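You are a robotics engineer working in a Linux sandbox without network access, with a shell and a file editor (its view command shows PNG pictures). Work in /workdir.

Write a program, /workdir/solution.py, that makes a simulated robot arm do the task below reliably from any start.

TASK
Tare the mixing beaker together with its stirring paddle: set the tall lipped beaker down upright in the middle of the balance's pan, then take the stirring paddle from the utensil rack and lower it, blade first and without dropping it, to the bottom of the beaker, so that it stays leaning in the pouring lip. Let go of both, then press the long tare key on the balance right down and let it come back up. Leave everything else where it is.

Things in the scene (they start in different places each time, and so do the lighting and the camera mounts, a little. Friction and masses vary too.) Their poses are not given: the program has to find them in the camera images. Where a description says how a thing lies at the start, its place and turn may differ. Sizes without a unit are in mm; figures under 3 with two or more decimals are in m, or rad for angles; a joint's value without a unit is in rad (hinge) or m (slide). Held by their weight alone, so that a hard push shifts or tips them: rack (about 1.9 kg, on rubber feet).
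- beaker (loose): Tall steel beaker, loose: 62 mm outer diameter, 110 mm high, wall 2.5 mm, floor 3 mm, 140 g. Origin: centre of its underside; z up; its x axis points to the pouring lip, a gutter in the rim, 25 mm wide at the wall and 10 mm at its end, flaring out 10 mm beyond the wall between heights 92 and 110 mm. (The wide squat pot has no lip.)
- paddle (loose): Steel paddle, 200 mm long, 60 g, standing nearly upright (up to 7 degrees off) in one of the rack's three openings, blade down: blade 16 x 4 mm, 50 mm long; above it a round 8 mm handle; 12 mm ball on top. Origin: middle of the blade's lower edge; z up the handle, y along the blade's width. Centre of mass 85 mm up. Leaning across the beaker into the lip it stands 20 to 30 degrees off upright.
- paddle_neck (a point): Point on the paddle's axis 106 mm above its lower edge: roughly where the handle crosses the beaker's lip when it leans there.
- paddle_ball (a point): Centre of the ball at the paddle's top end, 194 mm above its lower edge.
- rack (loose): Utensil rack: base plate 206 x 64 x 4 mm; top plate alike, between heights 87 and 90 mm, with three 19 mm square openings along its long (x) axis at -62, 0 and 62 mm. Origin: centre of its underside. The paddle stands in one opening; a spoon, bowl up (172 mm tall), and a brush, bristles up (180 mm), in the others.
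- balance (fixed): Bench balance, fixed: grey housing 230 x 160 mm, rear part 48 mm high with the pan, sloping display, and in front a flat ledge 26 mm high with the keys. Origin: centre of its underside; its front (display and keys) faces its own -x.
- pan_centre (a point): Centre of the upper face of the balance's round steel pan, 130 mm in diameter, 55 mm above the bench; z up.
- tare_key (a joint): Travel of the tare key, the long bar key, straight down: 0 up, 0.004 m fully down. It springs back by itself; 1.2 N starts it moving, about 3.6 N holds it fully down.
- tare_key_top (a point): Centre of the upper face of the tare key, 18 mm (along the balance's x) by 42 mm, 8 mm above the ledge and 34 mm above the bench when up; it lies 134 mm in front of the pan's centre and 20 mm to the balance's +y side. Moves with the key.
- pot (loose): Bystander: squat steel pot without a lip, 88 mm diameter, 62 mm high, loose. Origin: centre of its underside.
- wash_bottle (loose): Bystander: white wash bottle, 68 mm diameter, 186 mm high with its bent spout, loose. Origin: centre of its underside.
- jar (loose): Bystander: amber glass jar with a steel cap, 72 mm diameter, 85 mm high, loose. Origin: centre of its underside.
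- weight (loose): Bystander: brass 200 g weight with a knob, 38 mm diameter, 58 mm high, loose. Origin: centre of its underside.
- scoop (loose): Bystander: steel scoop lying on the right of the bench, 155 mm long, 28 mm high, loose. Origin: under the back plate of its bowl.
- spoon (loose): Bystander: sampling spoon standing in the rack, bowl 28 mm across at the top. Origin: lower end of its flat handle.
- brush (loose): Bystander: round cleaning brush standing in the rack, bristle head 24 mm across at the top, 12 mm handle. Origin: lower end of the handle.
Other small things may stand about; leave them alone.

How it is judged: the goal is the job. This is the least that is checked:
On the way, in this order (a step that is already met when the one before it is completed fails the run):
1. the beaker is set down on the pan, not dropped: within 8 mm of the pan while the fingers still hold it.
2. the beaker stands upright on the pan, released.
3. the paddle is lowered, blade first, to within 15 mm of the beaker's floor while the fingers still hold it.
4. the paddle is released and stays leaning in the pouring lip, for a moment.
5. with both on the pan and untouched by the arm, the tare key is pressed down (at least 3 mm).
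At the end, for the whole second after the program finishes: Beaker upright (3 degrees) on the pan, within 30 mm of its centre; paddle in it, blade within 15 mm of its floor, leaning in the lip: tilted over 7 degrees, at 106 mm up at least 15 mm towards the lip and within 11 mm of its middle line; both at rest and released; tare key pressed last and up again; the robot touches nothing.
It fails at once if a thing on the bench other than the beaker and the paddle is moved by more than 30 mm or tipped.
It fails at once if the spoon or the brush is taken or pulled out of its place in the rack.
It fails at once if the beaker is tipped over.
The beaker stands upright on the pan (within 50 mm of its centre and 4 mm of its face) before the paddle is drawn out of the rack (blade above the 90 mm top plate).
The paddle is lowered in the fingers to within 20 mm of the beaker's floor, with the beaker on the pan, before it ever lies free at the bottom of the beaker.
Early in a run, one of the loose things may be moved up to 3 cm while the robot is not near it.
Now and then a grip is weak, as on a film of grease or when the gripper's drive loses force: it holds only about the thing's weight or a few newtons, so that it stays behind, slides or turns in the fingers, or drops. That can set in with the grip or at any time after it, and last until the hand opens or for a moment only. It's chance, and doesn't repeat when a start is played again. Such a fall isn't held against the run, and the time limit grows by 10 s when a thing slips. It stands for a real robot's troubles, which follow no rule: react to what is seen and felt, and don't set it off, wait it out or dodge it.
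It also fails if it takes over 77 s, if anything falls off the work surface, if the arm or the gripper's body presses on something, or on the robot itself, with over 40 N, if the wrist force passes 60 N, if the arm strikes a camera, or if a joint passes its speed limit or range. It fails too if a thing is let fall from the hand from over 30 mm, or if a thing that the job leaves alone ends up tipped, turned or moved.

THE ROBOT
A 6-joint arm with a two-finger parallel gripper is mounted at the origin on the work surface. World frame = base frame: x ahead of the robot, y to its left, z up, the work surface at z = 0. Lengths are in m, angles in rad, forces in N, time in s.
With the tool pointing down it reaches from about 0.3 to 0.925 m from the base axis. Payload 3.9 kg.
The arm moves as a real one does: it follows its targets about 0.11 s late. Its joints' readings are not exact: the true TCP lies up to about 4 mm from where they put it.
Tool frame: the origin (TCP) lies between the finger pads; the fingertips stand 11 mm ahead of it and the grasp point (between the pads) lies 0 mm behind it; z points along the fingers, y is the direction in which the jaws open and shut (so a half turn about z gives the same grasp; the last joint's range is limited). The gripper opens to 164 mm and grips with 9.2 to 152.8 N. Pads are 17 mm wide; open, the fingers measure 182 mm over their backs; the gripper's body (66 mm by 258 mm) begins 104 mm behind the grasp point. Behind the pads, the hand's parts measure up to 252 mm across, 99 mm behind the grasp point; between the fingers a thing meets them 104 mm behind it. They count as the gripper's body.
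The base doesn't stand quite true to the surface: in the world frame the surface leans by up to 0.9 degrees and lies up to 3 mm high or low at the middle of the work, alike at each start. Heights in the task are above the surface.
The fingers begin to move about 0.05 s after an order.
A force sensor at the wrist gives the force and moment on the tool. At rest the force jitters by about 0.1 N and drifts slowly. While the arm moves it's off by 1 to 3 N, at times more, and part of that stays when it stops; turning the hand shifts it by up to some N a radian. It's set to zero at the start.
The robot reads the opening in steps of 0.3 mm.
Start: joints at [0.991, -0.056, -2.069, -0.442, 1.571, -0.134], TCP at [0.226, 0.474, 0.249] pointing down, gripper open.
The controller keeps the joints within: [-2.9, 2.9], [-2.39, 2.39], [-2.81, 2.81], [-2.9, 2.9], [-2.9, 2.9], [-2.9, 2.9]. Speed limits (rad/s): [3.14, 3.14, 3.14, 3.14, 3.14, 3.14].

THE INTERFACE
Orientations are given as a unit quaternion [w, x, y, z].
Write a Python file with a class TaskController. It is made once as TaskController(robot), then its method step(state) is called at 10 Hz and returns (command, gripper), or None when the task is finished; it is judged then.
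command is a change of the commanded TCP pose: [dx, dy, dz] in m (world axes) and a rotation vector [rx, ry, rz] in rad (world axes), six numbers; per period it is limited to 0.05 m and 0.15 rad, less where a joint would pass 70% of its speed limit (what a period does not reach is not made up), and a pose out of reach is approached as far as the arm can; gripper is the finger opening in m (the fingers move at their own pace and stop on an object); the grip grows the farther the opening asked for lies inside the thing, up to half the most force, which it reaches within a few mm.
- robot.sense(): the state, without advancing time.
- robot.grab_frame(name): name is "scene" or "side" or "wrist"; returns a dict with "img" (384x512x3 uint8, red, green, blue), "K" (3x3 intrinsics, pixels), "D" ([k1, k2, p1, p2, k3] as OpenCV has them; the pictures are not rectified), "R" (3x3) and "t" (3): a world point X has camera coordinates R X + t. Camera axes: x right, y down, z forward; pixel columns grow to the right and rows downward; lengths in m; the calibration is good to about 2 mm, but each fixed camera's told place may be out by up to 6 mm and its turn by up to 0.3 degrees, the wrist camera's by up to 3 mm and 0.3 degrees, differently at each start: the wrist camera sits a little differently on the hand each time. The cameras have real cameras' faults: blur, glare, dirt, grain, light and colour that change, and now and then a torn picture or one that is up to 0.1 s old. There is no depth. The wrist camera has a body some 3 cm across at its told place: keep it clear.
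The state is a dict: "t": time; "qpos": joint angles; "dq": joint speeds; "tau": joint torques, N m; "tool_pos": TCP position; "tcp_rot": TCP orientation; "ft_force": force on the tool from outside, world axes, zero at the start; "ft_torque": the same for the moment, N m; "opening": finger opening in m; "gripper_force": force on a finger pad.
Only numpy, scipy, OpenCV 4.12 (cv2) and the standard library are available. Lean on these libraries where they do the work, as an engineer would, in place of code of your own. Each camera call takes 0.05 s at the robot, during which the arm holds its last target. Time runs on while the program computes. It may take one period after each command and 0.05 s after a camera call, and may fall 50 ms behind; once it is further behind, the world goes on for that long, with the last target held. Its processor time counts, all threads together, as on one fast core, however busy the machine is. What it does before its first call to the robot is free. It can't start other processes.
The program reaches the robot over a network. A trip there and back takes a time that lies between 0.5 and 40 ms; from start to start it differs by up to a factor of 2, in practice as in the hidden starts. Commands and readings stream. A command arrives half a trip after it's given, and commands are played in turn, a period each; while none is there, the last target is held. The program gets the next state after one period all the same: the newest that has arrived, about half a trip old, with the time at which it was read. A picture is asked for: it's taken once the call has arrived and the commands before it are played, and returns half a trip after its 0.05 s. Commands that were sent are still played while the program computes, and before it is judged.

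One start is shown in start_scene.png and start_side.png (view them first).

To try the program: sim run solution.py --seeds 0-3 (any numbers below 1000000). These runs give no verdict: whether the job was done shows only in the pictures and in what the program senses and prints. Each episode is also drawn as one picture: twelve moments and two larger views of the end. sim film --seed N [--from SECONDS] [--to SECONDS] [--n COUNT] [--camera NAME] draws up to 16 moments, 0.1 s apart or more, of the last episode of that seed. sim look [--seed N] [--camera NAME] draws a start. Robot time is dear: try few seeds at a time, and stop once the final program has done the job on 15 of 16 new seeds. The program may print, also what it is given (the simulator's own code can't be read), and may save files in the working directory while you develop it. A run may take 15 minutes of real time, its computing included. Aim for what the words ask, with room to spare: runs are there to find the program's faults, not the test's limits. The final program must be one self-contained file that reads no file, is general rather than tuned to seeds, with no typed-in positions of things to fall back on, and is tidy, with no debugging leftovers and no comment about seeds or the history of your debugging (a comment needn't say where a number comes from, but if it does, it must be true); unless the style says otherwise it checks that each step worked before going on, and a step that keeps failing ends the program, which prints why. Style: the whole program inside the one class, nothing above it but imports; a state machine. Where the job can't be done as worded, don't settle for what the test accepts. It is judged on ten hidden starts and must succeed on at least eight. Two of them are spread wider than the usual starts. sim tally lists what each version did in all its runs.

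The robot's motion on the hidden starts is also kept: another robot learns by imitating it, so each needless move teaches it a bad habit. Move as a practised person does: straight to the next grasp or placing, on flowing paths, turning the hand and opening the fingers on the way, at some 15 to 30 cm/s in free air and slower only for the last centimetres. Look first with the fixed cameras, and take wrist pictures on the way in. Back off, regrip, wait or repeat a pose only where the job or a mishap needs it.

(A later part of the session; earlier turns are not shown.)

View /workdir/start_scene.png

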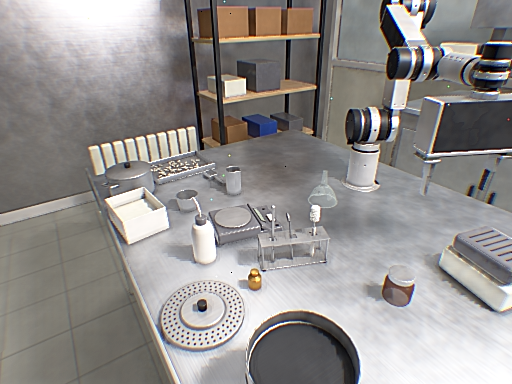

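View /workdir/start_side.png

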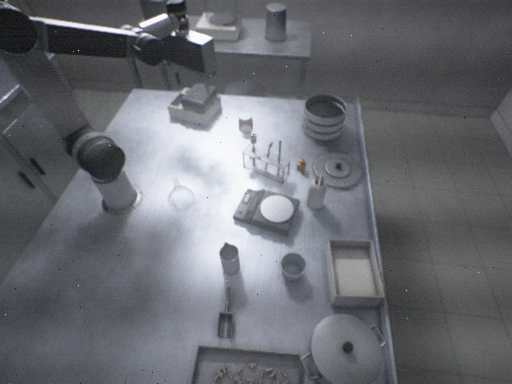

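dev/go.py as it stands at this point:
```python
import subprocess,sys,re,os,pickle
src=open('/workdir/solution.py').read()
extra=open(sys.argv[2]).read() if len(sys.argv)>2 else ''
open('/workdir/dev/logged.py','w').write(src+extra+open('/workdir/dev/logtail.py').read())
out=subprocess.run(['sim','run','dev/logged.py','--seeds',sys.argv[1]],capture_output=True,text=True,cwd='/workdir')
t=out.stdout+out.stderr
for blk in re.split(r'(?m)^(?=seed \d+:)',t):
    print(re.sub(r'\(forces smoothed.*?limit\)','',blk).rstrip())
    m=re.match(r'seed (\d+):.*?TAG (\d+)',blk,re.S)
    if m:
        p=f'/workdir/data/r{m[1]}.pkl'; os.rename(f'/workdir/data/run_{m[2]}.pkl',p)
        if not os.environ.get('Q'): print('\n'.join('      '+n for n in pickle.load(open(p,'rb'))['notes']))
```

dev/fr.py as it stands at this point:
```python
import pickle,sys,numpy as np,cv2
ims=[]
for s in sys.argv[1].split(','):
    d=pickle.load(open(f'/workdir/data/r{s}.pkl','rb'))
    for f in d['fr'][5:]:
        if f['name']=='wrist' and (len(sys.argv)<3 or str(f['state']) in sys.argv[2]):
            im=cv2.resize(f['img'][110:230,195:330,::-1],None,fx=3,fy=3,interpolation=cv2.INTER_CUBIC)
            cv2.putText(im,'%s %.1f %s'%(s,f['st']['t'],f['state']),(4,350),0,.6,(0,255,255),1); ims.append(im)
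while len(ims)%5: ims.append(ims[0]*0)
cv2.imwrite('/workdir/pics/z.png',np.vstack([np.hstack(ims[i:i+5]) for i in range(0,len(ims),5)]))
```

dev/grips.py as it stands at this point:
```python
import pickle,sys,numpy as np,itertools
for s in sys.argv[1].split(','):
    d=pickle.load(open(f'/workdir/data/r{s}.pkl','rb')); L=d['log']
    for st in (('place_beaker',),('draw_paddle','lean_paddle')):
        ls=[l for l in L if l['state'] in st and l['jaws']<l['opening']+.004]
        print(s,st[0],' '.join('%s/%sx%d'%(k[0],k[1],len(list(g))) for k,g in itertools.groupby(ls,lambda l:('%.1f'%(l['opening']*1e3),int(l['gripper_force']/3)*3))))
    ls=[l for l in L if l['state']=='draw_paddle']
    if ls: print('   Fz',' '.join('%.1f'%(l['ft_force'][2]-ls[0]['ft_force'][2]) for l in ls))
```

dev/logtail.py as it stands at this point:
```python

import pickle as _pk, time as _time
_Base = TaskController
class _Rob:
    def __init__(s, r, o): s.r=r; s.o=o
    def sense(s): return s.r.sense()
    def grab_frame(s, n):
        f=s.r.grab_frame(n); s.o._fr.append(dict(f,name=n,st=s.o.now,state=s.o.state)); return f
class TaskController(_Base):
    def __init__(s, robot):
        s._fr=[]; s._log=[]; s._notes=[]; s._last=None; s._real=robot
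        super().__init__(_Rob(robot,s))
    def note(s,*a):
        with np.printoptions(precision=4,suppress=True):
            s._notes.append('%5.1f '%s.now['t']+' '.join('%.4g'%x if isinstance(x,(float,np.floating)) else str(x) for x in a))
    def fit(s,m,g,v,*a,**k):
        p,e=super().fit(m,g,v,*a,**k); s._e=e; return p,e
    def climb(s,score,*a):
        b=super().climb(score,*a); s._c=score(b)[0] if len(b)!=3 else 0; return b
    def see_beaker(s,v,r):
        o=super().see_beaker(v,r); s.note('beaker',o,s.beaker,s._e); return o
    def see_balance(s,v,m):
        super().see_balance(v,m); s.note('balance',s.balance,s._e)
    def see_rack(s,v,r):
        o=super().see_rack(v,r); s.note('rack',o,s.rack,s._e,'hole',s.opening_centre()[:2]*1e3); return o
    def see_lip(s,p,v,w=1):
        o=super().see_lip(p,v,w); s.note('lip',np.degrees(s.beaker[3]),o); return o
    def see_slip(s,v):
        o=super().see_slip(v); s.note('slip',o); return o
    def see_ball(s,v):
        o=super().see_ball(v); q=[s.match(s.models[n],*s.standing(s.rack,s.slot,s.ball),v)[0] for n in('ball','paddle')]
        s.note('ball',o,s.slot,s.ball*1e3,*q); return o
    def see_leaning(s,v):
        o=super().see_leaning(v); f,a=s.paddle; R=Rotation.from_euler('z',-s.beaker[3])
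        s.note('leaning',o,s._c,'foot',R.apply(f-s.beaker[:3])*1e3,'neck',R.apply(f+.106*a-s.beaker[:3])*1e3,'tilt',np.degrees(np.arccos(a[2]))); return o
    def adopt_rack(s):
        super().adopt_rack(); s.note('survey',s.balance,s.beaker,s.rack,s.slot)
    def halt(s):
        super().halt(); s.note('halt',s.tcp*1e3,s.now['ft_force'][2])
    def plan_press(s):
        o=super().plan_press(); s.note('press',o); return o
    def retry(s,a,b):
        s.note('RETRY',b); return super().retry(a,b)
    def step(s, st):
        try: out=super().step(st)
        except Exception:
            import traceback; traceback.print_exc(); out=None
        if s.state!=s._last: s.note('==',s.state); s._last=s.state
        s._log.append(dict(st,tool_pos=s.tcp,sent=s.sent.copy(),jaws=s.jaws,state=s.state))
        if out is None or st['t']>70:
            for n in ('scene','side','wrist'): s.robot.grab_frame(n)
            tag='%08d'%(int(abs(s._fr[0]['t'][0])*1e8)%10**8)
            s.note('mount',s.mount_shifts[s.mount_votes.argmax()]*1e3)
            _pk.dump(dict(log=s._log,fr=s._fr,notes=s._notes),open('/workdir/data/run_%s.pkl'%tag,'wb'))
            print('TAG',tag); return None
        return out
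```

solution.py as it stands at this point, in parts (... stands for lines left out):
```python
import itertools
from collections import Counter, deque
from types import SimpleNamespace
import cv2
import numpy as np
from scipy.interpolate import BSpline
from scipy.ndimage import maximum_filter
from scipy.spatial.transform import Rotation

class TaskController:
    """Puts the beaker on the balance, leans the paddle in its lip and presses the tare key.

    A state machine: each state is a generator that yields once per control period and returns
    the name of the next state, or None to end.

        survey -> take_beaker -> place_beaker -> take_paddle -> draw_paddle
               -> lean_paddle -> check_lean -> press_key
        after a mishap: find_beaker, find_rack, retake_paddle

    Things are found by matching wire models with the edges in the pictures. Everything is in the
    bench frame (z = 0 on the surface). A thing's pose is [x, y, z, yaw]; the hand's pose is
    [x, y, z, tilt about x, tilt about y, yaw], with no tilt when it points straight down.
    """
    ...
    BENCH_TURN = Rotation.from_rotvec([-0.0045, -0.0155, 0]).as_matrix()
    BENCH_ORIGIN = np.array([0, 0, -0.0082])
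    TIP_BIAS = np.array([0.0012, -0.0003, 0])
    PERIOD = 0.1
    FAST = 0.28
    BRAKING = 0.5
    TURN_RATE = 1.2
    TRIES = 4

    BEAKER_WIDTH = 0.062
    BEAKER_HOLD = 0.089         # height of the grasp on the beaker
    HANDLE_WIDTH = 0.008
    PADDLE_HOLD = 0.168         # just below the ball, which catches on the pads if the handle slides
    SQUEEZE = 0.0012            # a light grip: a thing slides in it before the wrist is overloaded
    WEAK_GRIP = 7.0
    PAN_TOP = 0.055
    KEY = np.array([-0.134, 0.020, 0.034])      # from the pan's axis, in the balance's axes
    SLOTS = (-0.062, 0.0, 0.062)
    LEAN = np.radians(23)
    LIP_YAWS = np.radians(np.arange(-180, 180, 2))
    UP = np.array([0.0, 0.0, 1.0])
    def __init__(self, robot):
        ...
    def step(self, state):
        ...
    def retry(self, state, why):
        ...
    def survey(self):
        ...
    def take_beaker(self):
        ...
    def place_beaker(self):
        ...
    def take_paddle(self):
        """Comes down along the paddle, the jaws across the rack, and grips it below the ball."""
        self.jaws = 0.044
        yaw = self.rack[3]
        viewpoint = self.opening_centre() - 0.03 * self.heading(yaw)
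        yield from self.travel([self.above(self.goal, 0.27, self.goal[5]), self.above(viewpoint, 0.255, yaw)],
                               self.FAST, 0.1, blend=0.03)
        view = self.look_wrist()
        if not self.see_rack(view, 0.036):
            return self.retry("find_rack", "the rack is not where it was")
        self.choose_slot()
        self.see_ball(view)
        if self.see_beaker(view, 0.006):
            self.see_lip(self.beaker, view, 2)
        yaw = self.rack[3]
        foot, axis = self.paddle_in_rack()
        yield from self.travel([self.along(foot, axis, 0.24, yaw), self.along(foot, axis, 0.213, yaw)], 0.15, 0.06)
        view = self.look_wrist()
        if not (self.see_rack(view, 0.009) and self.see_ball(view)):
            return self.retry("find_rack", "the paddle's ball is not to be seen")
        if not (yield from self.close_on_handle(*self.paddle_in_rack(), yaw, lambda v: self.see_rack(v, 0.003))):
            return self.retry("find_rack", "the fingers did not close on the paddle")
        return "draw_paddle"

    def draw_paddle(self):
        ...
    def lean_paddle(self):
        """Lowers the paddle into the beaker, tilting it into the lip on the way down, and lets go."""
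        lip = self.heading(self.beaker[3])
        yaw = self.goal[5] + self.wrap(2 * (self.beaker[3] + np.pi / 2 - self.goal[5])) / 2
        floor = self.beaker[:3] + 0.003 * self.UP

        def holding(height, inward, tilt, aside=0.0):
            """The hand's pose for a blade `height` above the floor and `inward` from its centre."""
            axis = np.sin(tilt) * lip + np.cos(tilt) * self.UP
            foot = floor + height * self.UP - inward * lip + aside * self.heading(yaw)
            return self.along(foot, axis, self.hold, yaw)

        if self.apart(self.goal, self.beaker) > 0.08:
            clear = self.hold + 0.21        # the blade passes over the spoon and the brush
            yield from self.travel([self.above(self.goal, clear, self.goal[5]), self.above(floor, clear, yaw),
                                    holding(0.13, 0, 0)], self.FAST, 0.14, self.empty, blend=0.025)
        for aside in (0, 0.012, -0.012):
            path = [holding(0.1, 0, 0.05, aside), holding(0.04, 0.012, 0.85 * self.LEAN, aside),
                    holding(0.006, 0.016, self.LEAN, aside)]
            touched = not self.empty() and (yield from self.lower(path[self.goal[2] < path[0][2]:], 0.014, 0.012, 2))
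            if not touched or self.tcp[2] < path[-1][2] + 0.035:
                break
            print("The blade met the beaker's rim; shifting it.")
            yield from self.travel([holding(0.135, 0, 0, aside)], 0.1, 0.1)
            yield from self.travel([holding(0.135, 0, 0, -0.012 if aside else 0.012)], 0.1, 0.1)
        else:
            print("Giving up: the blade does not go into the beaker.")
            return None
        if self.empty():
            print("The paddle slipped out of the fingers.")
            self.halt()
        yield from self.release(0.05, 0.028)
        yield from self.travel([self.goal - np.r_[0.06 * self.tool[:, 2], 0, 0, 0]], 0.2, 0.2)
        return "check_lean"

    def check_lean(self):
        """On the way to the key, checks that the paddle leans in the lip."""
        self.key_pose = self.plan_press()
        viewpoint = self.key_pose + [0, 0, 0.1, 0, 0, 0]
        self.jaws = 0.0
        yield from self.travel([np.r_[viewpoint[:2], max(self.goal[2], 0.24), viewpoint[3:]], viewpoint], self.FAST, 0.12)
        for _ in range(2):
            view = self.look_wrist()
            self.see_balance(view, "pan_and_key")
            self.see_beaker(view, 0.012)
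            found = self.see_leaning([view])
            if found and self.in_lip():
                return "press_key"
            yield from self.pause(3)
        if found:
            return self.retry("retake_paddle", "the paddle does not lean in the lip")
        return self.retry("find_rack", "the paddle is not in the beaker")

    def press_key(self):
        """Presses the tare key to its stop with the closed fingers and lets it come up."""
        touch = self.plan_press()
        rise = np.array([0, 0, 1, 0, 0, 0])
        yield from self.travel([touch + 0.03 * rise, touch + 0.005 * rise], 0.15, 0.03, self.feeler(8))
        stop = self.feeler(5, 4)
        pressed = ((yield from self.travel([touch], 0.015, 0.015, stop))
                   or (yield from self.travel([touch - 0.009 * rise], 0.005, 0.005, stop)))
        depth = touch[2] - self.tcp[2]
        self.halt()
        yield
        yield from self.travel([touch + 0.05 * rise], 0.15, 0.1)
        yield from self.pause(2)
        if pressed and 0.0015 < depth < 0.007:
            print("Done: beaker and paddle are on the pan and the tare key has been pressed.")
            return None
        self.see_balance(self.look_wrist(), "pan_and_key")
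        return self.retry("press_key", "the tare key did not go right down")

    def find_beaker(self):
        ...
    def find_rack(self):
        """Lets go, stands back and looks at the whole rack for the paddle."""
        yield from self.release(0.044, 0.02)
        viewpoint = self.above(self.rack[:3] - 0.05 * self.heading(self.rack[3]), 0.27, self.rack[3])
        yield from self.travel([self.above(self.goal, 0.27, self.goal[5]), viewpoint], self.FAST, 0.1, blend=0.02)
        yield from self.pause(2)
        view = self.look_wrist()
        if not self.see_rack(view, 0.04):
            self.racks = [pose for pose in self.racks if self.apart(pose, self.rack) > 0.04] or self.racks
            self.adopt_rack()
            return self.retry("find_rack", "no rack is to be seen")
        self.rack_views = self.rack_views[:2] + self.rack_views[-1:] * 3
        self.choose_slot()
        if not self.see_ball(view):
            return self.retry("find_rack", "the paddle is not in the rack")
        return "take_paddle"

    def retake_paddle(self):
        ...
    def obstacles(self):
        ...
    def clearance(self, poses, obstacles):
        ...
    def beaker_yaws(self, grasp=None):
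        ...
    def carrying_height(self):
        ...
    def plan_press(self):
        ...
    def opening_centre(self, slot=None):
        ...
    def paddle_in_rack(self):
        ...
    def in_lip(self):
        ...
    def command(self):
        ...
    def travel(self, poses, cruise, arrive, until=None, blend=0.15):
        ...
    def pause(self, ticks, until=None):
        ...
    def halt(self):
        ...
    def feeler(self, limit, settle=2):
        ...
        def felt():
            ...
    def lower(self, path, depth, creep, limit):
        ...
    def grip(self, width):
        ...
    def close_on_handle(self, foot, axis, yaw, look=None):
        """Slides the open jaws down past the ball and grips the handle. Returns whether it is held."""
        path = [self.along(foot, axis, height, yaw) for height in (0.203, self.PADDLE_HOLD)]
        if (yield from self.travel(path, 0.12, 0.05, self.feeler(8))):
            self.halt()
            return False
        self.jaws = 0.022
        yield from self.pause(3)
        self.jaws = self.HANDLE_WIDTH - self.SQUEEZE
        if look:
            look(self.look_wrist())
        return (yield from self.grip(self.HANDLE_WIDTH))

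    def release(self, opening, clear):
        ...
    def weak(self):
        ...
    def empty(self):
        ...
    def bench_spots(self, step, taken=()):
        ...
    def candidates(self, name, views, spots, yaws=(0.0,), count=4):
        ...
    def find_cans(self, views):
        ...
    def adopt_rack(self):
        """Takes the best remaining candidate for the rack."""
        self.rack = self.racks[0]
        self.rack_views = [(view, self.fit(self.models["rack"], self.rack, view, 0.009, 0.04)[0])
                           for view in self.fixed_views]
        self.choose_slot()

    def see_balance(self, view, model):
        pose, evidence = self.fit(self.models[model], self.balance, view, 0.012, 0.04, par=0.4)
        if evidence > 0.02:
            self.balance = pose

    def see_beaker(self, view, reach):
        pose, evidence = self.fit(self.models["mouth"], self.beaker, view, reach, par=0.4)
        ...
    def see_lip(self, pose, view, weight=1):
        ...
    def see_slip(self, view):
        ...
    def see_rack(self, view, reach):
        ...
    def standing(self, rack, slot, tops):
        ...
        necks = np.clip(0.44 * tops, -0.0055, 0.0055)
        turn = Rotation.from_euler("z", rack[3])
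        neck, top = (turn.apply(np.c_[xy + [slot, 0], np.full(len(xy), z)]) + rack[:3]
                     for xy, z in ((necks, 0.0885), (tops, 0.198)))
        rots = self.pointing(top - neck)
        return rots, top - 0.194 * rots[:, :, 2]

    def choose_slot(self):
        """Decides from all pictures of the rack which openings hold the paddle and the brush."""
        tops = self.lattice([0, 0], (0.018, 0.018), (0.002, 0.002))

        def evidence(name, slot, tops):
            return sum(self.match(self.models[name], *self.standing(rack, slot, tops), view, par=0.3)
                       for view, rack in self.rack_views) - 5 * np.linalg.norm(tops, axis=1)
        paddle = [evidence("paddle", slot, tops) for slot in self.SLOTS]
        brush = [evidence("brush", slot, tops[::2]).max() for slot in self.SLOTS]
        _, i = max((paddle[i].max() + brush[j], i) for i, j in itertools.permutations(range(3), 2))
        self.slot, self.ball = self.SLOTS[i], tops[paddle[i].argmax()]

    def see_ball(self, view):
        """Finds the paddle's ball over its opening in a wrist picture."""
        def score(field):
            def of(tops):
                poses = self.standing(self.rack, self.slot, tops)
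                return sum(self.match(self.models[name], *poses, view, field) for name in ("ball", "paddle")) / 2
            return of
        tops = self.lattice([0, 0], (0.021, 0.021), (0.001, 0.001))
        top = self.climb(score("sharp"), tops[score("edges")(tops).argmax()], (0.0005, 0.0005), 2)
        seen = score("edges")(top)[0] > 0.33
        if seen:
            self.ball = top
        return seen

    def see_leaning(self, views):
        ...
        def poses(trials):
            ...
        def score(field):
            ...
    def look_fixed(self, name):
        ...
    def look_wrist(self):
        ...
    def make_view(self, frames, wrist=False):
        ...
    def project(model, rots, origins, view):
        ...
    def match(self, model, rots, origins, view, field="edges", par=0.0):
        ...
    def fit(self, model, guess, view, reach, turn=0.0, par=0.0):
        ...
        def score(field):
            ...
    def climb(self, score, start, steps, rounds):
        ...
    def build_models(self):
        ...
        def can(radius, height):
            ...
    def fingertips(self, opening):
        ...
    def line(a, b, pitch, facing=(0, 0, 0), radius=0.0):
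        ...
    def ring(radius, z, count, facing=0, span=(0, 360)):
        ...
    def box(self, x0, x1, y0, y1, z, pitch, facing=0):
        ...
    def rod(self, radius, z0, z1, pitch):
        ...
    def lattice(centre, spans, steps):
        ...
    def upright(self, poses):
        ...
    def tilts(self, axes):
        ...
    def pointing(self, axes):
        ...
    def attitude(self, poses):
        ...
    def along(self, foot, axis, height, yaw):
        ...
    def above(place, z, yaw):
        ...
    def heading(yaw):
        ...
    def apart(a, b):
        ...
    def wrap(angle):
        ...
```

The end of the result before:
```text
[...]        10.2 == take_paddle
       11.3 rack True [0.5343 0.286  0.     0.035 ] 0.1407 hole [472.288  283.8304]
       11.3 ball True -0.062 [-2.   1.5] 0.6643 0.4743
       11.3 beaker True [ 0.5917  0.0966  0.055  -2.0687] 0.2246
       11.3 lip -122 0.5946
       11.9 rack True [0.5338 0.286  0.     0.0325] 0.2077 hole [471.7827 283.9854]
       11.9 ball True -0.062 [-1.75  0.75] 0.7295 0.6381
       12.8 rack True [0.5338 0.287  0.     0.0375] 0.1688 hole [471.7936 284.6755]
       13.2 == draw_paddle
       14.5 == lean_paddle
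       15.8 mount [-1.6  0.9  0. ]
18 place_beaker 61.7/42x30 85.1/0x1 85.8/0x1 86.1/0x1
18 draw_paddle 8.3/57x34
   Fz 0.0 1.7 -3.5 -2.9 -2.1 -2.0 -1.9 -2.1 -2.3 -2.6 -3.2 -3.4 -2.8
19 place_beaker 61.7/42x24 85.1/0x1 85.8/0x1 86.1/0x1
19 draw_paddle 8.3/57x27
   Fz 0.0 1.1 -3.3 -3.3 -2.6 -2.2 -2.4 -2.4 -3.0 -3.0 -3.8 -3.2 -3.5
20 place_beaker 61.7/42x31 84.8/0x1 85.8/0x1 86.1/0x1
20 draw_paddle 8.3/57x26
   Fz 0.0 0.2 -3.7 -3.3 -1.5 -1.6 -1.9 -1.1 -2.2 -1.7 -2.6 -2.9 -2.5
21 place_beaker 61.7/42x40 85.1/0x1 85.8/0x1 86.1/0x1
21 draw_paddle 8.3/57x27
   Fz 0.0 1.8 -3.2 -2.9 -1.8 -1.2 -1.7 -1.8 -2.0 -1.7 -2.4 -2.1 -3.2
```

```bash
cd /workdir; sed -i 's/path\[self.goal\[2\] < path\[0\]\[2\]:\]/path[int(self.goal[2] < path[0][2]):]/' solution.py; cat > dev/x_pad.py <<'E'

_B0=TaskController
class TaskController(_B0):
    def take_beaker(self):
        yield from self.travel([self.above(self.rack[:2]-[.05,.0],.28,self.rack[3])],.28,.2)
        return "take_paddle"
    def close_on_handle(self, foot, axis, yaw, look=None):
        yield from self.travel([self.along(foot,axis,.2,yaw)],.1,.05)
        for h in (.178,.168,.158,.148,.138,.125):
            self.jaws=.018; yield from self.pause(2)
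            yield from self.travel([self.along(foot,axis,h,yaw)],.1,.05); yield from self.pause(2)
            o=[]
            for j in (.011,.009,.0075):
                self.jaws=j; yield from self.pause(3); o+=[self.now['opening']*1e3,self.now['gripper_force']]
            self.note('hold',h,np.array(o))
        self.look_fixed('scene')
        self.state=None
        return False
    def retry(self,a,b): return None
E
python3 dev/go.py 19 dev/x_pad.py; sim film --seed 19 --from 11 --n 1 --camera scene
```

```text

seed 19: ran (13.82 s, 0.27 s of it while the program computed)
  peaks : {'wrist_N': 2.27, 'joint_speed': 0.21}
  printed:
    TAG 48582496
seed 19 drawn, picture: /workdir/pics/film_41_19.png
1 run
        0.0 lip -12 0.2663
        0.0 lip -16 0.6324
        0.0 survey [ 0.608  -0.036   0.     -0.2094] [ 0.54   -0.27    0.     -0.2793] [ 0.516   0.213   0.     -0.4712] 0.062
        0.0 == take_beaker
        1.9 == take_paddle
        2.4 rack True [ 0.5193  0.2132  0.     -0.5012] 0.2185 hole [573.6233 183.4582]
        2.4 ball True 0.062 [-2.25  1.5 ] 0.5695 0.5331
        2.4 beaker True [ 0.5437 -0.2742  0.     -0.2793] 0.3763
        2.4 lip -18 0.6419
        2.9 rack True [ 0.5215  0.2122  0.     -0.5012] 0.166 hole [575.8733 182.4582]
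        2.9 ball True 0.062 [-4.25  1.25] 0.708 0.4275
        4.7 hold 0.178 [11.044   0.1383  9.538  20.2235  8.534  46.0596]
        6.2 hold 0.168 [11.044   0.1381  9.538  20.1787  8.534  45.9349]
        7.7 hold 0.158 [11.044   0.1379  9.538  20.1148  8.534  45.7433]
        9.2 hold 0.148 [11.044   0.138   9.538  19.3869  8.534  42.1231]
       10.7 hold 0.138 [11.044   0.      9.036   0.      7.781   7.2234]
       12.2 hold 0.125 [11.044   0.      9.036   0.      7.781   7.2253]
       12.2 RETRY the fingers did not close on the paddle
       12.2 == None
       12.2 mount [-2.8 -1.2  0. ]
picture: /workdir/pics/part_0_19.png
```

```bash
cd /workdir; python3 - <<'E'
s=open('solution.py').read()
def rep(a,b):
    global s
    assert s.count(a)>=1,a
    s=s.replace(a,b)
rep("PADDLE_HOLD = 0.168         # just below the ball, which catches on the pads if the handle slides","PADDLE_HOLD = 0.139         # the ball is then just above the pads, and catches if the handle slides")
rep("SQUEEZE = 0.0012 ","SQUEEZE = 0.001  ")
rep("np.r_[0.06 * self.tool[:, 2]","np.r_[0.085 * self.tool[:, 2]")
rep("        self.jaws = 0.022\n        yield from self.pause(3)","        self.jaws = 0.03\n        yield from self.pause(3)")
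rep("if (yield from self.travel(path, 0.12, 0.05, self.feeler(8))):","if (yield from self.travel(path, 0.15, 0.05, self.feeler(8))):")
open('solution.py','w').write(s)
E
python3 dev/fr.py 18,20,21 take_paddle,place_beaker
```

View /workdir/pics/z.png

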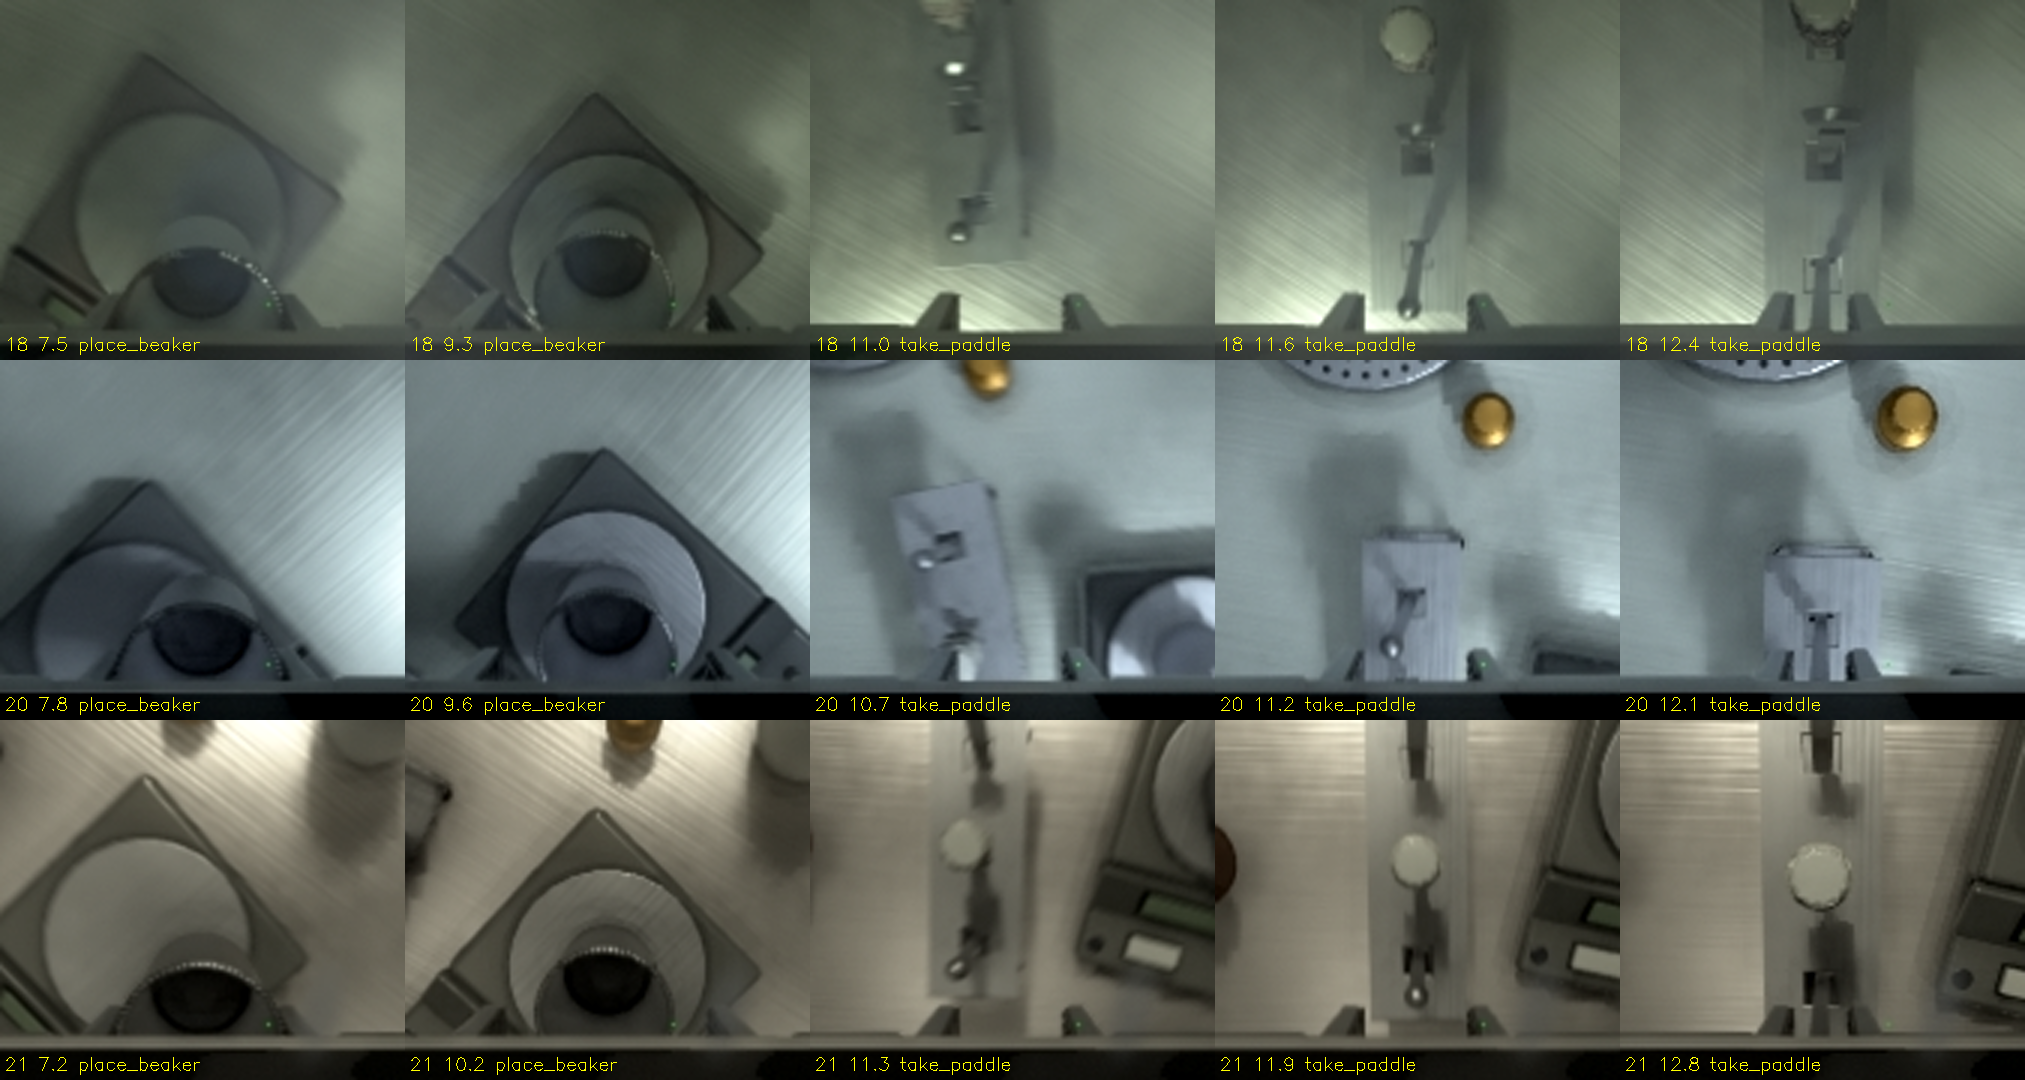

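```bash
cd /workdir; python3 - <<'E'
s=open('solution.py').read()
def rep(a,b):
    global s
    assert s.count(a)==1,a
    s=s.replace(a,b)
rep('''        self.choose_slot()
        self.see_ball(view)
        if self.see_beaker''','''        self.choose_slot()
        if self.see_beaker''')
rep('''
        def evidence(name, slot, tops):
            return sum(self.match(self.models[name], *self.standing(rack, slot, tops), view, par=0.3)
                       for view, rack in self.rack_views) - 5 * np.linalg.norm(tops, axis=1)
        paddle = [evidence("paddle", slot, tops) for slot in self.SLOTS]
        brush = [evidence("brush", slot, tops[::2]).max() for slot in self.SLOTS]
''','''        paddle = [self.utensil_evidence("paddle", slot, tops) for slot in self.SLOTS]
        brush = [self.utensil_evidence("brush", slot, tops[::2]).max() for slot in self.SLOTS]
''')
rep('''    def choose_slot(self):''','''    def utensil_evidence(self, name, slot, tops):
        """What all pictures of the rack say for these leans, a small lean being the likelier."""
        return sum(self.match(self.models[name], *self.standing(rack, slot, tops), view, par=0.3)
                   for view, rack in self.rack_views) - 8 * np.linalg.norm(tops, axis=1)

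    def choose_slot(self):''')
rep('''        top = self.climb(score("sharp"), tops[score("edges")(tops).argmax()], (0.0005, 0.0005), 2)
''','''        rough = score("edges")(tops) + 0.5 * self.utensil_evidence("paddle", self.slot, tops)
        top = self.climb(score("sharp"), tops[rough.argmax()], (0.0005, 0.0005), 2)
''')
rep('''    def see_balance(self, view, model):
        pose, evidence = self.fit(self.models[model], self.balance, view, 0.012, 0.04, par=0.4)''','''    def see_balance(self, view, model, turn=0.0):
        pose, evidence = self.fit(self.models[model], self.balance, view, 0.015, turn, par=0.4)''')
s=s.replace('self.see_balance(view, "pan_and_key")','self.see_balance(view, "pan_and_key", 0.08)').replace('self.look_wrist(), "pan_and_key")','self.look_wrist(), "pan_and_key", 0.08)')
open('solution.py','w').write(s)
E
sed -i 's/def see_balance(s,v,m):/def see_balance(s,v,*m):/; s/super().see_balance(v,m)/super().see_balance(v,*m)/; s/    def halt(s):/    def choose_slot(s):\n        super().choose_slot(); T=s.lattice([0,0],(.018,.018),(.002,.002)); s.note("slot",s.slot,s.ball*1e3,*[np.array([s.utensil_evidence(n,k,T).max() for k in s.SLOTS]).round(2) for n in ("paddle","brush")]) if s.state!="survey" else 0\n    def halt(s):/' dev/logtail.py
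cat > dev/t5.py <<'E'
import sys; sys.path.insert(0,'.')
from solution import *
import pickle
np.set_printoptions(precision=2,suppress=True,linewidth=170)
for s in (8,9,10,12,13,18,20,21):
    d=pickle.load(open(f'data/r{s}.pkl','rb'))
    W=[f for f in d['fr'] if f['name']=='wrist']; q=[]
    class R:
        def grab_frame(_,n): R.f=q.pop(0); return R.f
        def sense(_): return R.f['st']
    c=TaskController(R())
    for f in W[:4]:
        st=f['st']; q.append(f); c.now=st; c.tcp=c.BENCH_TURN.T@(st['tool_pos']-c.BENCH_ORIGIN); c.tool=c.BENCH_TURN.T@Rotation.from_quat(st['tcp_rot'],scalar_first=True).as_matrix(); v=c.look_wrist()
    T=c.lattice([0,0,.094],(.004,.001,.02),(.0005,.0005,.002))
    for m in (c.models['mouth'],np.array(c.ring(29.75,110,48)+c.ring(28.5,3,32,-1)+c.ring(31,0,32,1),np.float32)):
      sc=c.match(m,np.diag([1.,-1,-1]),T,v.from_hand,'sharp').reshape(-1,21).max(0)
      print(s,f['state'],74+2*sc.argmax(),sc)
E
python3 dev/t5.py; python3 dev/go.py 18-21; python3 dev/grips.py 18,19,20,21
```

```text
8 place_beaker 90 [0.49 0.49 0.5  0.51 0.53 0.53 0.53 0.53 0.53 0.53 0.53 0.52 0.51 0.52 0.51 0.51 0.5  0.5  0.5  0.49 0.49]
8 place_beaker 96 [0.54 0.55 0.58 0.58 0.58 0.58 0.59 0.59 0.59 0.58 0.59 0.6  0.6  0.58 0.58 0.57 0.55 0.55 0.53 0.5  0.47]
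9 place_beaker 86 [0.47 0.49 0.5  0.5  0.51 0.51 0.52 0.51 0.51 0.51 0.5  0.5  0.5  0.49 0.5  0.51 0.51 0.5  0.49 0.47 0.46]
9 place_beaker 94 [0.53 0.54 0.55 0.57 0.59 0.6  0.59 0.6  0.59 0.59 0.61 0.6  0.6  0.58 0.58 0.58 0.57 0.55 0.53 0.5  0.47]
10 place_beaker 86 [0.48 0.5  0.5  0.51 0.52 0.54 0.54 0.54 0.54 0.54 0.53 0.52 0.51 0.51 0.52 0.51 0.52 0.52 0.51 0.52 0.51]
10 place_beaker 104 [0.44 0.46 0.5  0.52 0.53 0.54 0.54 0.54 0.54 0.56 0.56 0.56 0.56 0.56 0.56 0.57 0.56 0.55 0.53 0.52 0.51]
12 place_beaker 80 [0.54 0.55 0.55 0.55 0.55 0.55 0.54 0.54 0.54 0.53 0.52 0.51 0.51 0.49 0.48 0.46 0.45 0.42 0.38 0.37 0.36]
12 place_beaker 82 [0.61 0.62 0.62 0.63 0.63 0.63 0.62 0.61 0.59 0.58 0.57 0.56 0.56 0.54 0.54 0.5  0.49 0.45 0.42 0.37 0.34]
13 place_beaker 100 [0.39 0.4  0.41 0.42 0.44 0.44 0.45 0.45 0.45 0.45 0.45 0.45 0.45 0.47 0.46 0.46 0.46 0.46 0.45 0.44 0.42]
13 place_beaker 90 [0.43 0.45 0.48 0.49 0.5  0.5  0.51 0.52 0.54 0.54 0.54 0.53 0.53 0.53 0.54 0.53 0.51 0.5  0.49 0.48 0.47]
18 place_beaker 84 [0.25 0.26 0.26 0.26 0.27 0.27 0.27 0.27 0.27 0.27 0.27 0.26 0.27 0.26 0.26 0.26 0.26 0.26 0.26 0.25 0.25]
18 place_beaker 86 [0.34 0.34 0.34 0.35 0.35 0.35 0.36 0.36 0.36 0.35 0.35 0.35 0.35 0.34 0.34 0.33 0.32 0.32 0.31 0.3  0.3 ]
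20 place_beaker 84 [0.46 0.47 0.52 0.52 0.52 0.53 0.53 0.53 0.53 0.52 0.52 0.51 0.51 0.51 0.5  0.49 0.48 0.47 0.47 0.46 0.45]
20 place_beaker 88 [0.52 0.53 0.56 0.6  0.6  0.61 0.6  0.61 0.6  0.6  0.59 0.59 0.58 0.58 0.57 0.56 0.55 0.54 0.53 0.52 0.51]
21 place_beaker 90 [0.55 0.56 0.57 0.58 0.59 0.6  0.6  0.63 0.63 0.62 0.62 0.62 0.62 0.61 0.6  0.59 0.58 0.57 0.52 0.52 0.52]
21 place_beaker 92 [0.65 0.66 0.67 0.68 0.7  0.71 0.72 0.73 0.76 0.76 0.76 0.76 0.75 0.74 0.72 0.71 0.7  0.68 0.67 0.63 0.62]

seed 18: ran (45.14 s, 0.33 s of it while the program computed)
  peaks : {'wrist_N': 21.24, 'joint_speed': 0.45}
  printed:
    The paddle does not lean in the lip; going on with retake_paddle.
    The fingers did not close on the paddle; going on with check_lean.
    The paddle does not lean in the lip; going on with retake_paddle.
    The fingers did not close on the paddle; going on with check_lean.
    The paddle does not lean in the lip; going on with retake_paddle.
    Done: beaker and paddle are on the pan and the tare key has been pressed.
    TAG 48551015
        0.0 lip -118 0.125
        0.0 lip 162 0.4417
        0.0 survey [ 0.568  -0.008   0.     -0.2094] [ 0.388  -0.392   0.      2.8274] [0.479  0.411  0.     0.5233] -0.062
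        0.0 == take_beaker
        4.0 beaker True [ 0.3918 -0.3733  0.      2.8274] 0.383
        4.0 lip 162 0.7747
        4.7 beaker True [ 0.3918 -0.3745  0.      2.8274] 0.2682
        5.6 == place_beaker
        7.5 balance [ 0.5667 -0.0178  0.     -0.2094] 0.1371
        7.5 slip 0
        8.7 halt [567.2151 -17.402  144.7698] 4.561
        9.3 beaker True [ 0.5672 -0.0149  0.055   4.2029] 0.1495
        9.3 == take_paddle
       11.0 rack True [0.475  0.404  0.     0.6233] 0.1408 hole [424.6594 367.8086]
       11.0 slot -0.062 [12. -8.] [-0.17 -0.56 -0.21] [-0.51 -0.52  0.46]
       11.0 beaker True [ 0.571  -0.0169  0.055   4.2029] 0.08695
       11.0 lip -120 -0
       11.6 rack True [0.4753 0.4022 0.     0.6033] 0.1303 hole [424.1956 367.0725]
       11.6 ball True -0.062 [-0.25  0.5 ] 0.4022 0.6278
       12.5 rack True [0.4758 0.4035 0.     0.5983] 0.214 hole [424.5204 368.5783]
       13.0 == draw_paddle
       14.3 == lean_paddle
       18.1 halt [552.3384 -50.0575 187.8499] 5.218
       18.9 press [ 0.4398  0.0297  0.045   0.     -0.     -0.2094]
       18.9 == check_lean
       19.8 balance [ 0.568  -0.0175  0.     -0.1969] 0.3891
       19.8 beaker True [ 0.5595 -0.0122  0.055  -2.0944] 0.03953
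       19.8 leaning True 0.4331 foot [-15.7667 -24.6913   4.    ] neck [  8.3146 -23.5713 107.2223] tilt 13.15
       20.1 balance [ 0.568  -0.0178  0.     -0.1994] 0.357
       20.1 beaker True [ 0.5692 -0.0152  0.055  -2.0944] 0.09025
       20.1 leaning True 0.4764 foot [-21.3385   0.9593   4.    ] neck [-10.0863 -21.2833 107.0274] tilt 13.6
       20.5 RETRY the paddle does not lean in the lip
       20.5 == retake_paddle
       22.7 leaning True 0.3503 foot [12.8385 13.7631  4.    ] neck [ 21.2379 -12.3755 106.3827] tilt 15.01
       25.3 RETRY the fingers did not close on the paddle
       25.3 press [ 0.4406  0.0284  0.045   0.     -0.     -0.1994]
       25.3 == check_lean
       26.8 balance [ 0.568  -0.0178  0.     -0.2044] 0.3757
       26.8 beaker True [ 0.569  -0.0147  0.055  -2.0944] 0.06343
       26.8 leaning True 0.4204 foot [-24.2176  -7.0538   4.    ] neck [ -6.3451 -23.5247 107.176 ] tilt 13.26
       27.1 balance [ 0.5682 -0.0178  0.     -0.2019] 0.3486
       27.1 beaker True [ 0.57   -0.0162  0.055  -2.0944] 0.08491
       27.1 leaning True 0.4432 foot [-20.9054   1.2093   4.    ] neck [-10.0749 -21.2748 107.0202] tilt 13.62
       27.5 RETRY the paddle does not lean in the lip
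       27.5 == retake_paddle
       29.7 leaning False 0.3325 foot [16.7846 18.9282  4.    ] neck [ 22.2107  -9.5044 105.9713] tilt 15.85
       29.8 RETRY the fingers did not close on the paddle
       29.8 press [ 0.441   0.0287  0.045   0.     -0.     -0.2019]
       29.8 == check_lean
       31.3 balance [ 0.568  -0.0178  0.     -0.1994] 0.3887
       31.3 beaker True [ 0.5675 -0.0149  0.055  -2.0944] 0.07585
       31.3 leaning True 0.3866 foot [-24.4676  -6.6208   4.    ] neck [ -8.6984 -21.8718 107.7051] tilt 11.94
       31.7 balance [ 0.5682 -0.0177  0.     -0.2019] 0.3466
       31.7 beaker True [ 0.5675 -0.0154  0.055  -2.0944] 0.06435
       31.7 leaning True 0.4196 foot [-20.5215  -1.4558   4.    ] neck [-10.054  -20.4013 107.7666] tilt 11.78
       32.0 RETRY the paddle does not lean in the lip
       32.0 == retake_paddle
       34.3 leaning True 0.5271 foot [-21.5215   0.2763   4.    ] neck [27.6225  4.0996 97.8416] tilt 27.71
       36.8 == lean_paddle
       38.9 halt [548.6259 -48.2514 183.2108] 2.801
       39.7 press [ 0.441   0.0287  0.045   0.     -0.     -0.2019]
       39.7 == check_lean
       40.6 balance [ 0.568  -0.0177  0.     -0.1969] 0.3728
       40.6 beaker True [ 0.5597 -0.0127  0.055  -2.0944] 0.08794
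       40.6 leaning True 0.5901 foot [-21.0083  10.3875   4.    ] neck [26.1539  8.2671 98.9064] tilt 26.45
       40.6 press [ 0.4405  0.0281  0.045   0.     -0.     -0.1969]
       40.6 == press_key
       43.0 halt [440.9652  28.4596  41.2412] 15.15
       43.7 == None
       43.7 mount [-4.3  0.9  0. ]
seed 19: ran (22.34 s, 0.38 s of it while the program computed)
  peaks : {'wrist_N': 19.2, 'joint_speed': 0.51}
  printed:
    Done: beaker and paddle are on the pan and the tare key has been pressed.
    TAG 48582496
        0.0 lip -12 0.2663
        0.0 lip -16 0.6324
        0.0 survey [ 0.608  -0.036   0.     -0.2094] [ 0.54   -0.27    0.     -0.2793] [ 0.516   0.213   0.     -0.4712] 0.062
        0.0 == take_beaker
        3.7 beaker True [ 0.5567 -0.2597  0.     -0.2793] 0.4092
        3.7 lip -18 0.5934
        4.4 beaker True [ 0.5595 -0.259   0.     -0.3142] 0.3434
        5.5 == place_beaker
        6.8 balance [ 0.6078 -0.0363  0.     -0.2094] 0.1457
        6.8 slip 0
        7.9 halt [608.2485 -36.0733 144.9128] 6.756
        8.5 beaker True [ 0.607  -0.0351  0.055  -1.4727] 0.1752
        8.5 == take_paddle
        9.7 rack True [ 0.521   0.211   0.     -0.4812] 0.1549 hole [575.9582 182.3016]
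        9.7 slot 0.062 [-4.  0.] [-0.43 -0.28  0.24] [-0.54  0.45 -0.36]
        9.7 beaker True [ 0.6085 -0.0363  0.055  -1.4727] 0.2861
        9.7 lip -86 0.6404
       10.1 rack True [ 0.5205  0.2127  0.     -0.4987] 0.1613 hole [574.9476 183.0943]
       10.1 ball True 0.062 [-3.75  0.75] 0.6937 0.4267
       11.1 rack True [ 0.5183  0.2122  0.     -0.4787] 0.1436 hole [573.2797 183.6891]
       11.5 == draw_paddle
       12.8 == lean_paddle
       16.0 halt [611.916  -74.6056 186.6049] 3.876
       16.8 press [ 0.4808  0.0112  0.045   0.     -0.     -0.2094]
       16.8 == check_lean
       17.8 balance [ 0.6108 -0.0375  0.     -0.2144] 0.4423
       17.8 beaker True [ 0.6085 -0.0346  0.055  -1.501 ] 0.3224
       17.8 leaning True 0.5673 foot [-15.5215  -6.9342   4.    ] neck [29.6196 -2.4953 99.8049] tilt 25.34
       17.8 press [ 0.4841  0.0106  0.045   0.     -0.     -0.2144]
       17.8 == press_key
       20.2 halt [484.519   10.7738  41.239 ] 13.5
       20.9 == None
       20.9 mount [-2.8 -1.2  0. ]
seed 20: ran (39.38 s, 0.37 s of it while the program computed)
  peaks : {'wrist_N': 12.85, 'joint_speed': 0.43}
  printed:
    The paddle does not lean in the lip; going on with retake_paddle.
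    The fingers did not close on the paddle; going on with check_lean.
    The paddle does not lean in the lip; going on with retake_paddle.
    The fingers did not close on the paddle; going on with check_lean.
    The paddle does not lean in the lip; going on with retake_paddle.
    Giving up after 4 tries: the paddle does not lean in the lip.
    TAG 50328974
        0.0 lip -108 0.1075
        0.0 lip 174 0.5865
        0.0 survey [0.552 0.008 0.    0.   ] [ 0.47   -0.414   0.      3.0369] [0.595  0.176  0.     0.1221] 0.062
        0.0 == take_beaker
        4.2 beaker True [ 0.4728 -0.4343  0.      3.0369] 0.4666
        4.2 lip 174 0.7352
        4.9 beaker True [ 0.4728 -0.4335  0.      3.0369] 0.3854
        6.0 == place_beaker
        8.0 balance [0.5572 0.0153 0.     0.    ] 0.1586
        8.0 slip 0
        9.1 halt [557.7685  15.4548 144.9597] 8.645
        9.7 beaker True [0.558  0.015  0.055  1.8396] 0.2152
        9.7 == take_paddle
       10.8 rack True [0.5968 0.1827 0.     0.1946] 0.1155 hole [657.58  194.738]
       10.8 slot 0.062 [0. 0.] [-0.42 -0.17  0.1 ] [-0.55  0.48 -0.49]
       10.8 beaker True [0.5563 0.011  0.055  1.8396] 0.04746
       10.8 lip 106 -0
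       11.3 rack True [0.5957 0.1825 0.     0.1696] 0.1437 hole [656.8607 192.9636]
       11.3 ball True 0.062 [0.75 0.5 ] 0.5932 0.6191
       12.3 rack True [0.5967 0.1857 0.     0.1321] 0.07023 hole [658.21   193.9151]
       12.9 == draw_paddle
       14.2 == lean_paddle
       17.1 halt [546.6554  48.4312 189.5939] 4.8
       17.9 press [0.4232 0.0353 0.045  0.     0.     0.    ]
       17.9 == check_lean
       18.7 balance [0.558  0.015  0.     0.0225] 0.4305
       18.7 beaker True [0.5563 0.0142 0.055  1.85  ] 0.2739
       18.7 leaning True 0.5233 foot [11.4749  5.5522  4.    ] neck [ 14.0838  19.2952 109.0729] tilt 7.583
       19.0 balance [0.5587 0.0153 0.     0.025 ] 0.3585
       19.0 beaker True [0.559  0.0145 0.055  1.85  ] 0.1778
       19.0 leaning True 0.4671 foot [0.3463 3.0216 4.    ] neck [  9.5802  21.5607 107.9569] tilt 11.27
       19.4 RETRY the paddle does not lean in the lip
       19.4 == retake_paddle
       21.6 leaning False 0.3318 foot [ 21.003  -13.8248   4.    ] neck [ 32.1061   0.7389 108.406 ] tilt 9.949
       21.8 RETRY the fingers did not close on the paddle
       21.8 press [0.4243 0.0319 0.045  0.     0.     0.025 ]
       21.8 == check_lean
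       23.3 balance [0.5582 0.0148 0.     0.0225] 0.4109
       23.3 beaker True [0.5573 0.014  0.055  1.85  ] 0.2845
       23.3 leaning True 0.4487 foot [19.0237 -0.7736  4.    ] neck [ 16.3803  18.4655 108.2059] tilt 10.56
       23.7 balance [0.5582 0.0155 0.     0.025 ] 0.3704
       23.7 beaker True [0.5578 0.0142 0.055  1.85  ] 0.1943
       23.7 leaning True 0.4507 foot [1.3075 2.746  4.    ] neck [  9.3447  20.6489 108.1676] tilt 10.67
       24.0 RETRY the paddle does not lean in the lip
       24.0 == retake_paddle
       26.3 leaning False 0.3361 foot [16.7514 -6.884   4.    ] neck [ 16.3465  18.0745 107.019 ] tilt 13.62
       26.4 RETRY the fingers did not close on the paddle
       26.4 press [0.4238 0.0321 0.045  0.     0.     0.025 ]
       26.4 == check_lean
       27.9 balance [0.5585 0.0148 0.     0.0225] 0.4029
       27.9 beaker True [0.557  0.0135 0.055  1.85  ] 0.2928
       27.9 leaning True 0.4799 foot [12.2277  2.7356  4.    ] neck [ 13.134   19.4786 108.6654] tilt 9.102
       28.3 balance [0.5587 0.0153 0.     0.025 ] 0.3814
       28.3 beaker True [0.5588 0.015  0.055  1.85  ] 0.1979
       28.3 leaning True 0.4425 foot [-1.0284  1.8553  4.    ] neck [  7.7888  20.7323 107.9323] tilt 11.34
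       28.7 RETRY the paddle does not lean in the lip
       28.7 == retake_paddle
       30.8 leaning True 0.3836 foot [-24.5122   7.0288   4.    ] neck [25.2117  3.7773 97.5573] tilt 28.04
       33.4 == lean_paddle
       35.6 halt [548.6597  52.1302 183.4887] 1.174
       36.4 press [0.4243 0.0319 0.045  0.     0.     0.025 ]
       36.4 == check_lean
       37.2 balance [0.5585 0.0148 0.     0.02  ] 0.4285
       37.2 beaker True [0.556  0.0142 0.055  1.85  ] 0.2416
       37.2 leaning True 0.527 foot [15.5886 -1.8692  4.    ] neck [ 19.3712  13.9184 108.7494] tilt 8.81
       37.6 balance [0.5582 0.0153 0.     0.0225] 0.3793
       37.6 beaker True [0.5588 0.015  0.055  1.85  ] 0.2042
       37.6 leaning True 0.5494 foot [-4.5978  3.9192  4.    ] neck [  9.4343  21.5146 107.5833] tilt 12.26
       37.9 RETRY the paddle does not lean in the lip
       37.9 == None
       37.9 mount [-2.8  0.3  0. ]
seed 21: ran (26.34 s, 0.43 s of it while the program computed)
  peaks : {'wrist_N': 9.1, 'joint_speed': 0.34}
  printed:
    The beaker slipped out of the fingers; going on with find_beaker.
    Done: beaker and paddle are on the pan and the tare key has been pressed.
    TAG 48604855
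seed 18 drawn, picture: /workdir/pics/film_45_18.png
seed 19 drawn, picture: /workdir/pics/film_45_19.png
seed 20 drawn, picture: /workdir/pics/film_45_20.png
seed 21 drawn, picture: /workdir/pics/film_45_21.png
4 run
        0.0 lip -78 0.00676
        0.0 lip -80 0.5263
        0.0 survey [ 0.588   0.092   0.     -0.2094] [ 0.648  -0.228   0.     -1.3963] [0.529 0.279 0.    0.   ] -0.062
        0.0 == take_beaker
        3.9 beaker True [ 0.6693 -0.2512  0.     -1.3963] 0.321
        3.9 lip -82 0.763
        4.6 beaker True [ 0.6683 -0.2512  0.     -1.4312] 0.2544
        5.5 == place_beaker
        5.9 halt [ 667.59   -248.409   140.5702] 0.9975
        5.9 RETRY the beaker slipped out of the fingers
        5.9 == find_beaker
        7.0 lip -82 0.6003
        7.0 == take_beaker
        7.4 beaker True [ 0.6661 -0.2487  0.     -1.4312] 0.3844
        7.4 lip -84 0.6412
        8.0 beaker True [ 0.6678 -0.2492  0.     -1.4661] 0.2904
        9.1 == place_beaker
       10.8 balance [ 0.5905  0.0963  0.     -0.2094] 0.175
       10.8 slip 0
       11.9 halt [591.1395  96.7127 145.0277] 7.124
       12.6 beaker True [ 0.5899  0.0975  0.055  -2.0706] 0.2069
       12.6 == take_paddle
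       13.7 rack True [0.5335 0.2865 0.     0.0425] 0.1812 hole [471.556  283.8658]
       13.7 slot -0.062 [-2.  0.] [-0.19 -0.23 -0.27] [-0.43  0.63 -0.44]
       13.7 beaker True [ 0.5919  0.0972  0.055  -2.0706] 0.2424
       13.7 lip -124 0.5444
       14.3 rack True [0.5335 0.2865 0.     0.035 ] 0.1879 hole [471.538  284.3304]
       14.3 ball True -0.062 [-1.5  0.5] 0.7655 0.6283
       15.3 rack True [0.5327 0.2867 0.     0.035 ] 0.1966 hole [470.788  284.5804]
       15.7 == draw_paddle
       17.0 == lean_paddle
       20.1 halt [570.9958  65.5596 187.8144] 3.931
       20.9 press [ 0.4636  0.1437  0.0466  0.2934 -0.0624 -0.2094]
       20.9 == check_lean
       21.8 balance [ 0.5915  0.097   0.     -0.1969] 0.3493
       21.8 beaker True [ 0.5911  0.0982  0.055  -2.1642] 0.3618
       21.8 leaning True 0.6334 foot [-25.614   -7.6271   4.    ] neck [25.4489 -0.4746 96.6144] tilt 29.11
       21.8 press [ 0.464   0.1428  0.0466  0.2942 -0.0587 -0.1969]
       21.8 == press_key
       24.2 halt [464.4076 143.2567  42.7253] 6.062
       24.9 == None
       24.9 mount [-1.6  0.9  0. ]
18 place_beaker 62.0/36x30 85.1/0x1 85.8/0x1 86.1/0x1
18 draw_paddle 7.5/15x1 7.3/15x50 48.2/0x1 49.7/0x1 49.9/0x2 7.3/15x21 48.2/0x1 49.7/0x1 49.9/0x2
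   Fz 0.0 0.3 -2.9 -1.8 -1.4 -0.9 -1.2 -1.1 -1.3 -1.9 -2.4 -2.0 -2.9
19 place_beaker 61.7/36x24 85.1/0x1 85.8/0x1 86.1/0x1
19 draw_paddle 7.5/15x1 7.3/15x44 48.2/0x1 49.7/0x1 49.9/0x2
   Fz 0.0 2.6 -2.3 -2.0 -1.3 -1.7 -0.7 -1.2 -1.7 -1.7 -1.9 -2.6 -2.6
20 place_beaker 62.0/36x31 84.8/0x1 85.8/0x1 86.1/0x1
20 draw_paddle 7.3/15x35 7.5/15x7 47.9/0x1 49.7/0x1 49.9/0x2 7.3/15x6 7.5/15x16 47.9/0x1 49.7/0x1 49.9/0x2
   Fz 0.0 0.0 -2.5 -3.2 -1.0 -1.9 -1.2 -1.8 -1.7 -2.0 -3.7 -3.0 -3.5
21 place_beaker 62.0/36x1 62.0/24x1 62.0/6x1 61.7/6x1 61.7/33x28 85.1/0x1 85.8/0x1 86.1/0x1
21 draw_paddle 7.5/15x1 7.3/15x43 48.2/0x1 49.7/0x1 49.9/0x2
   Fz 0.0 2.0 -2.5 -1.9 -1.0 -1.4 -1.7 -1.7 -1.6 -1.4 -1.9 -2.2 -1.9
```

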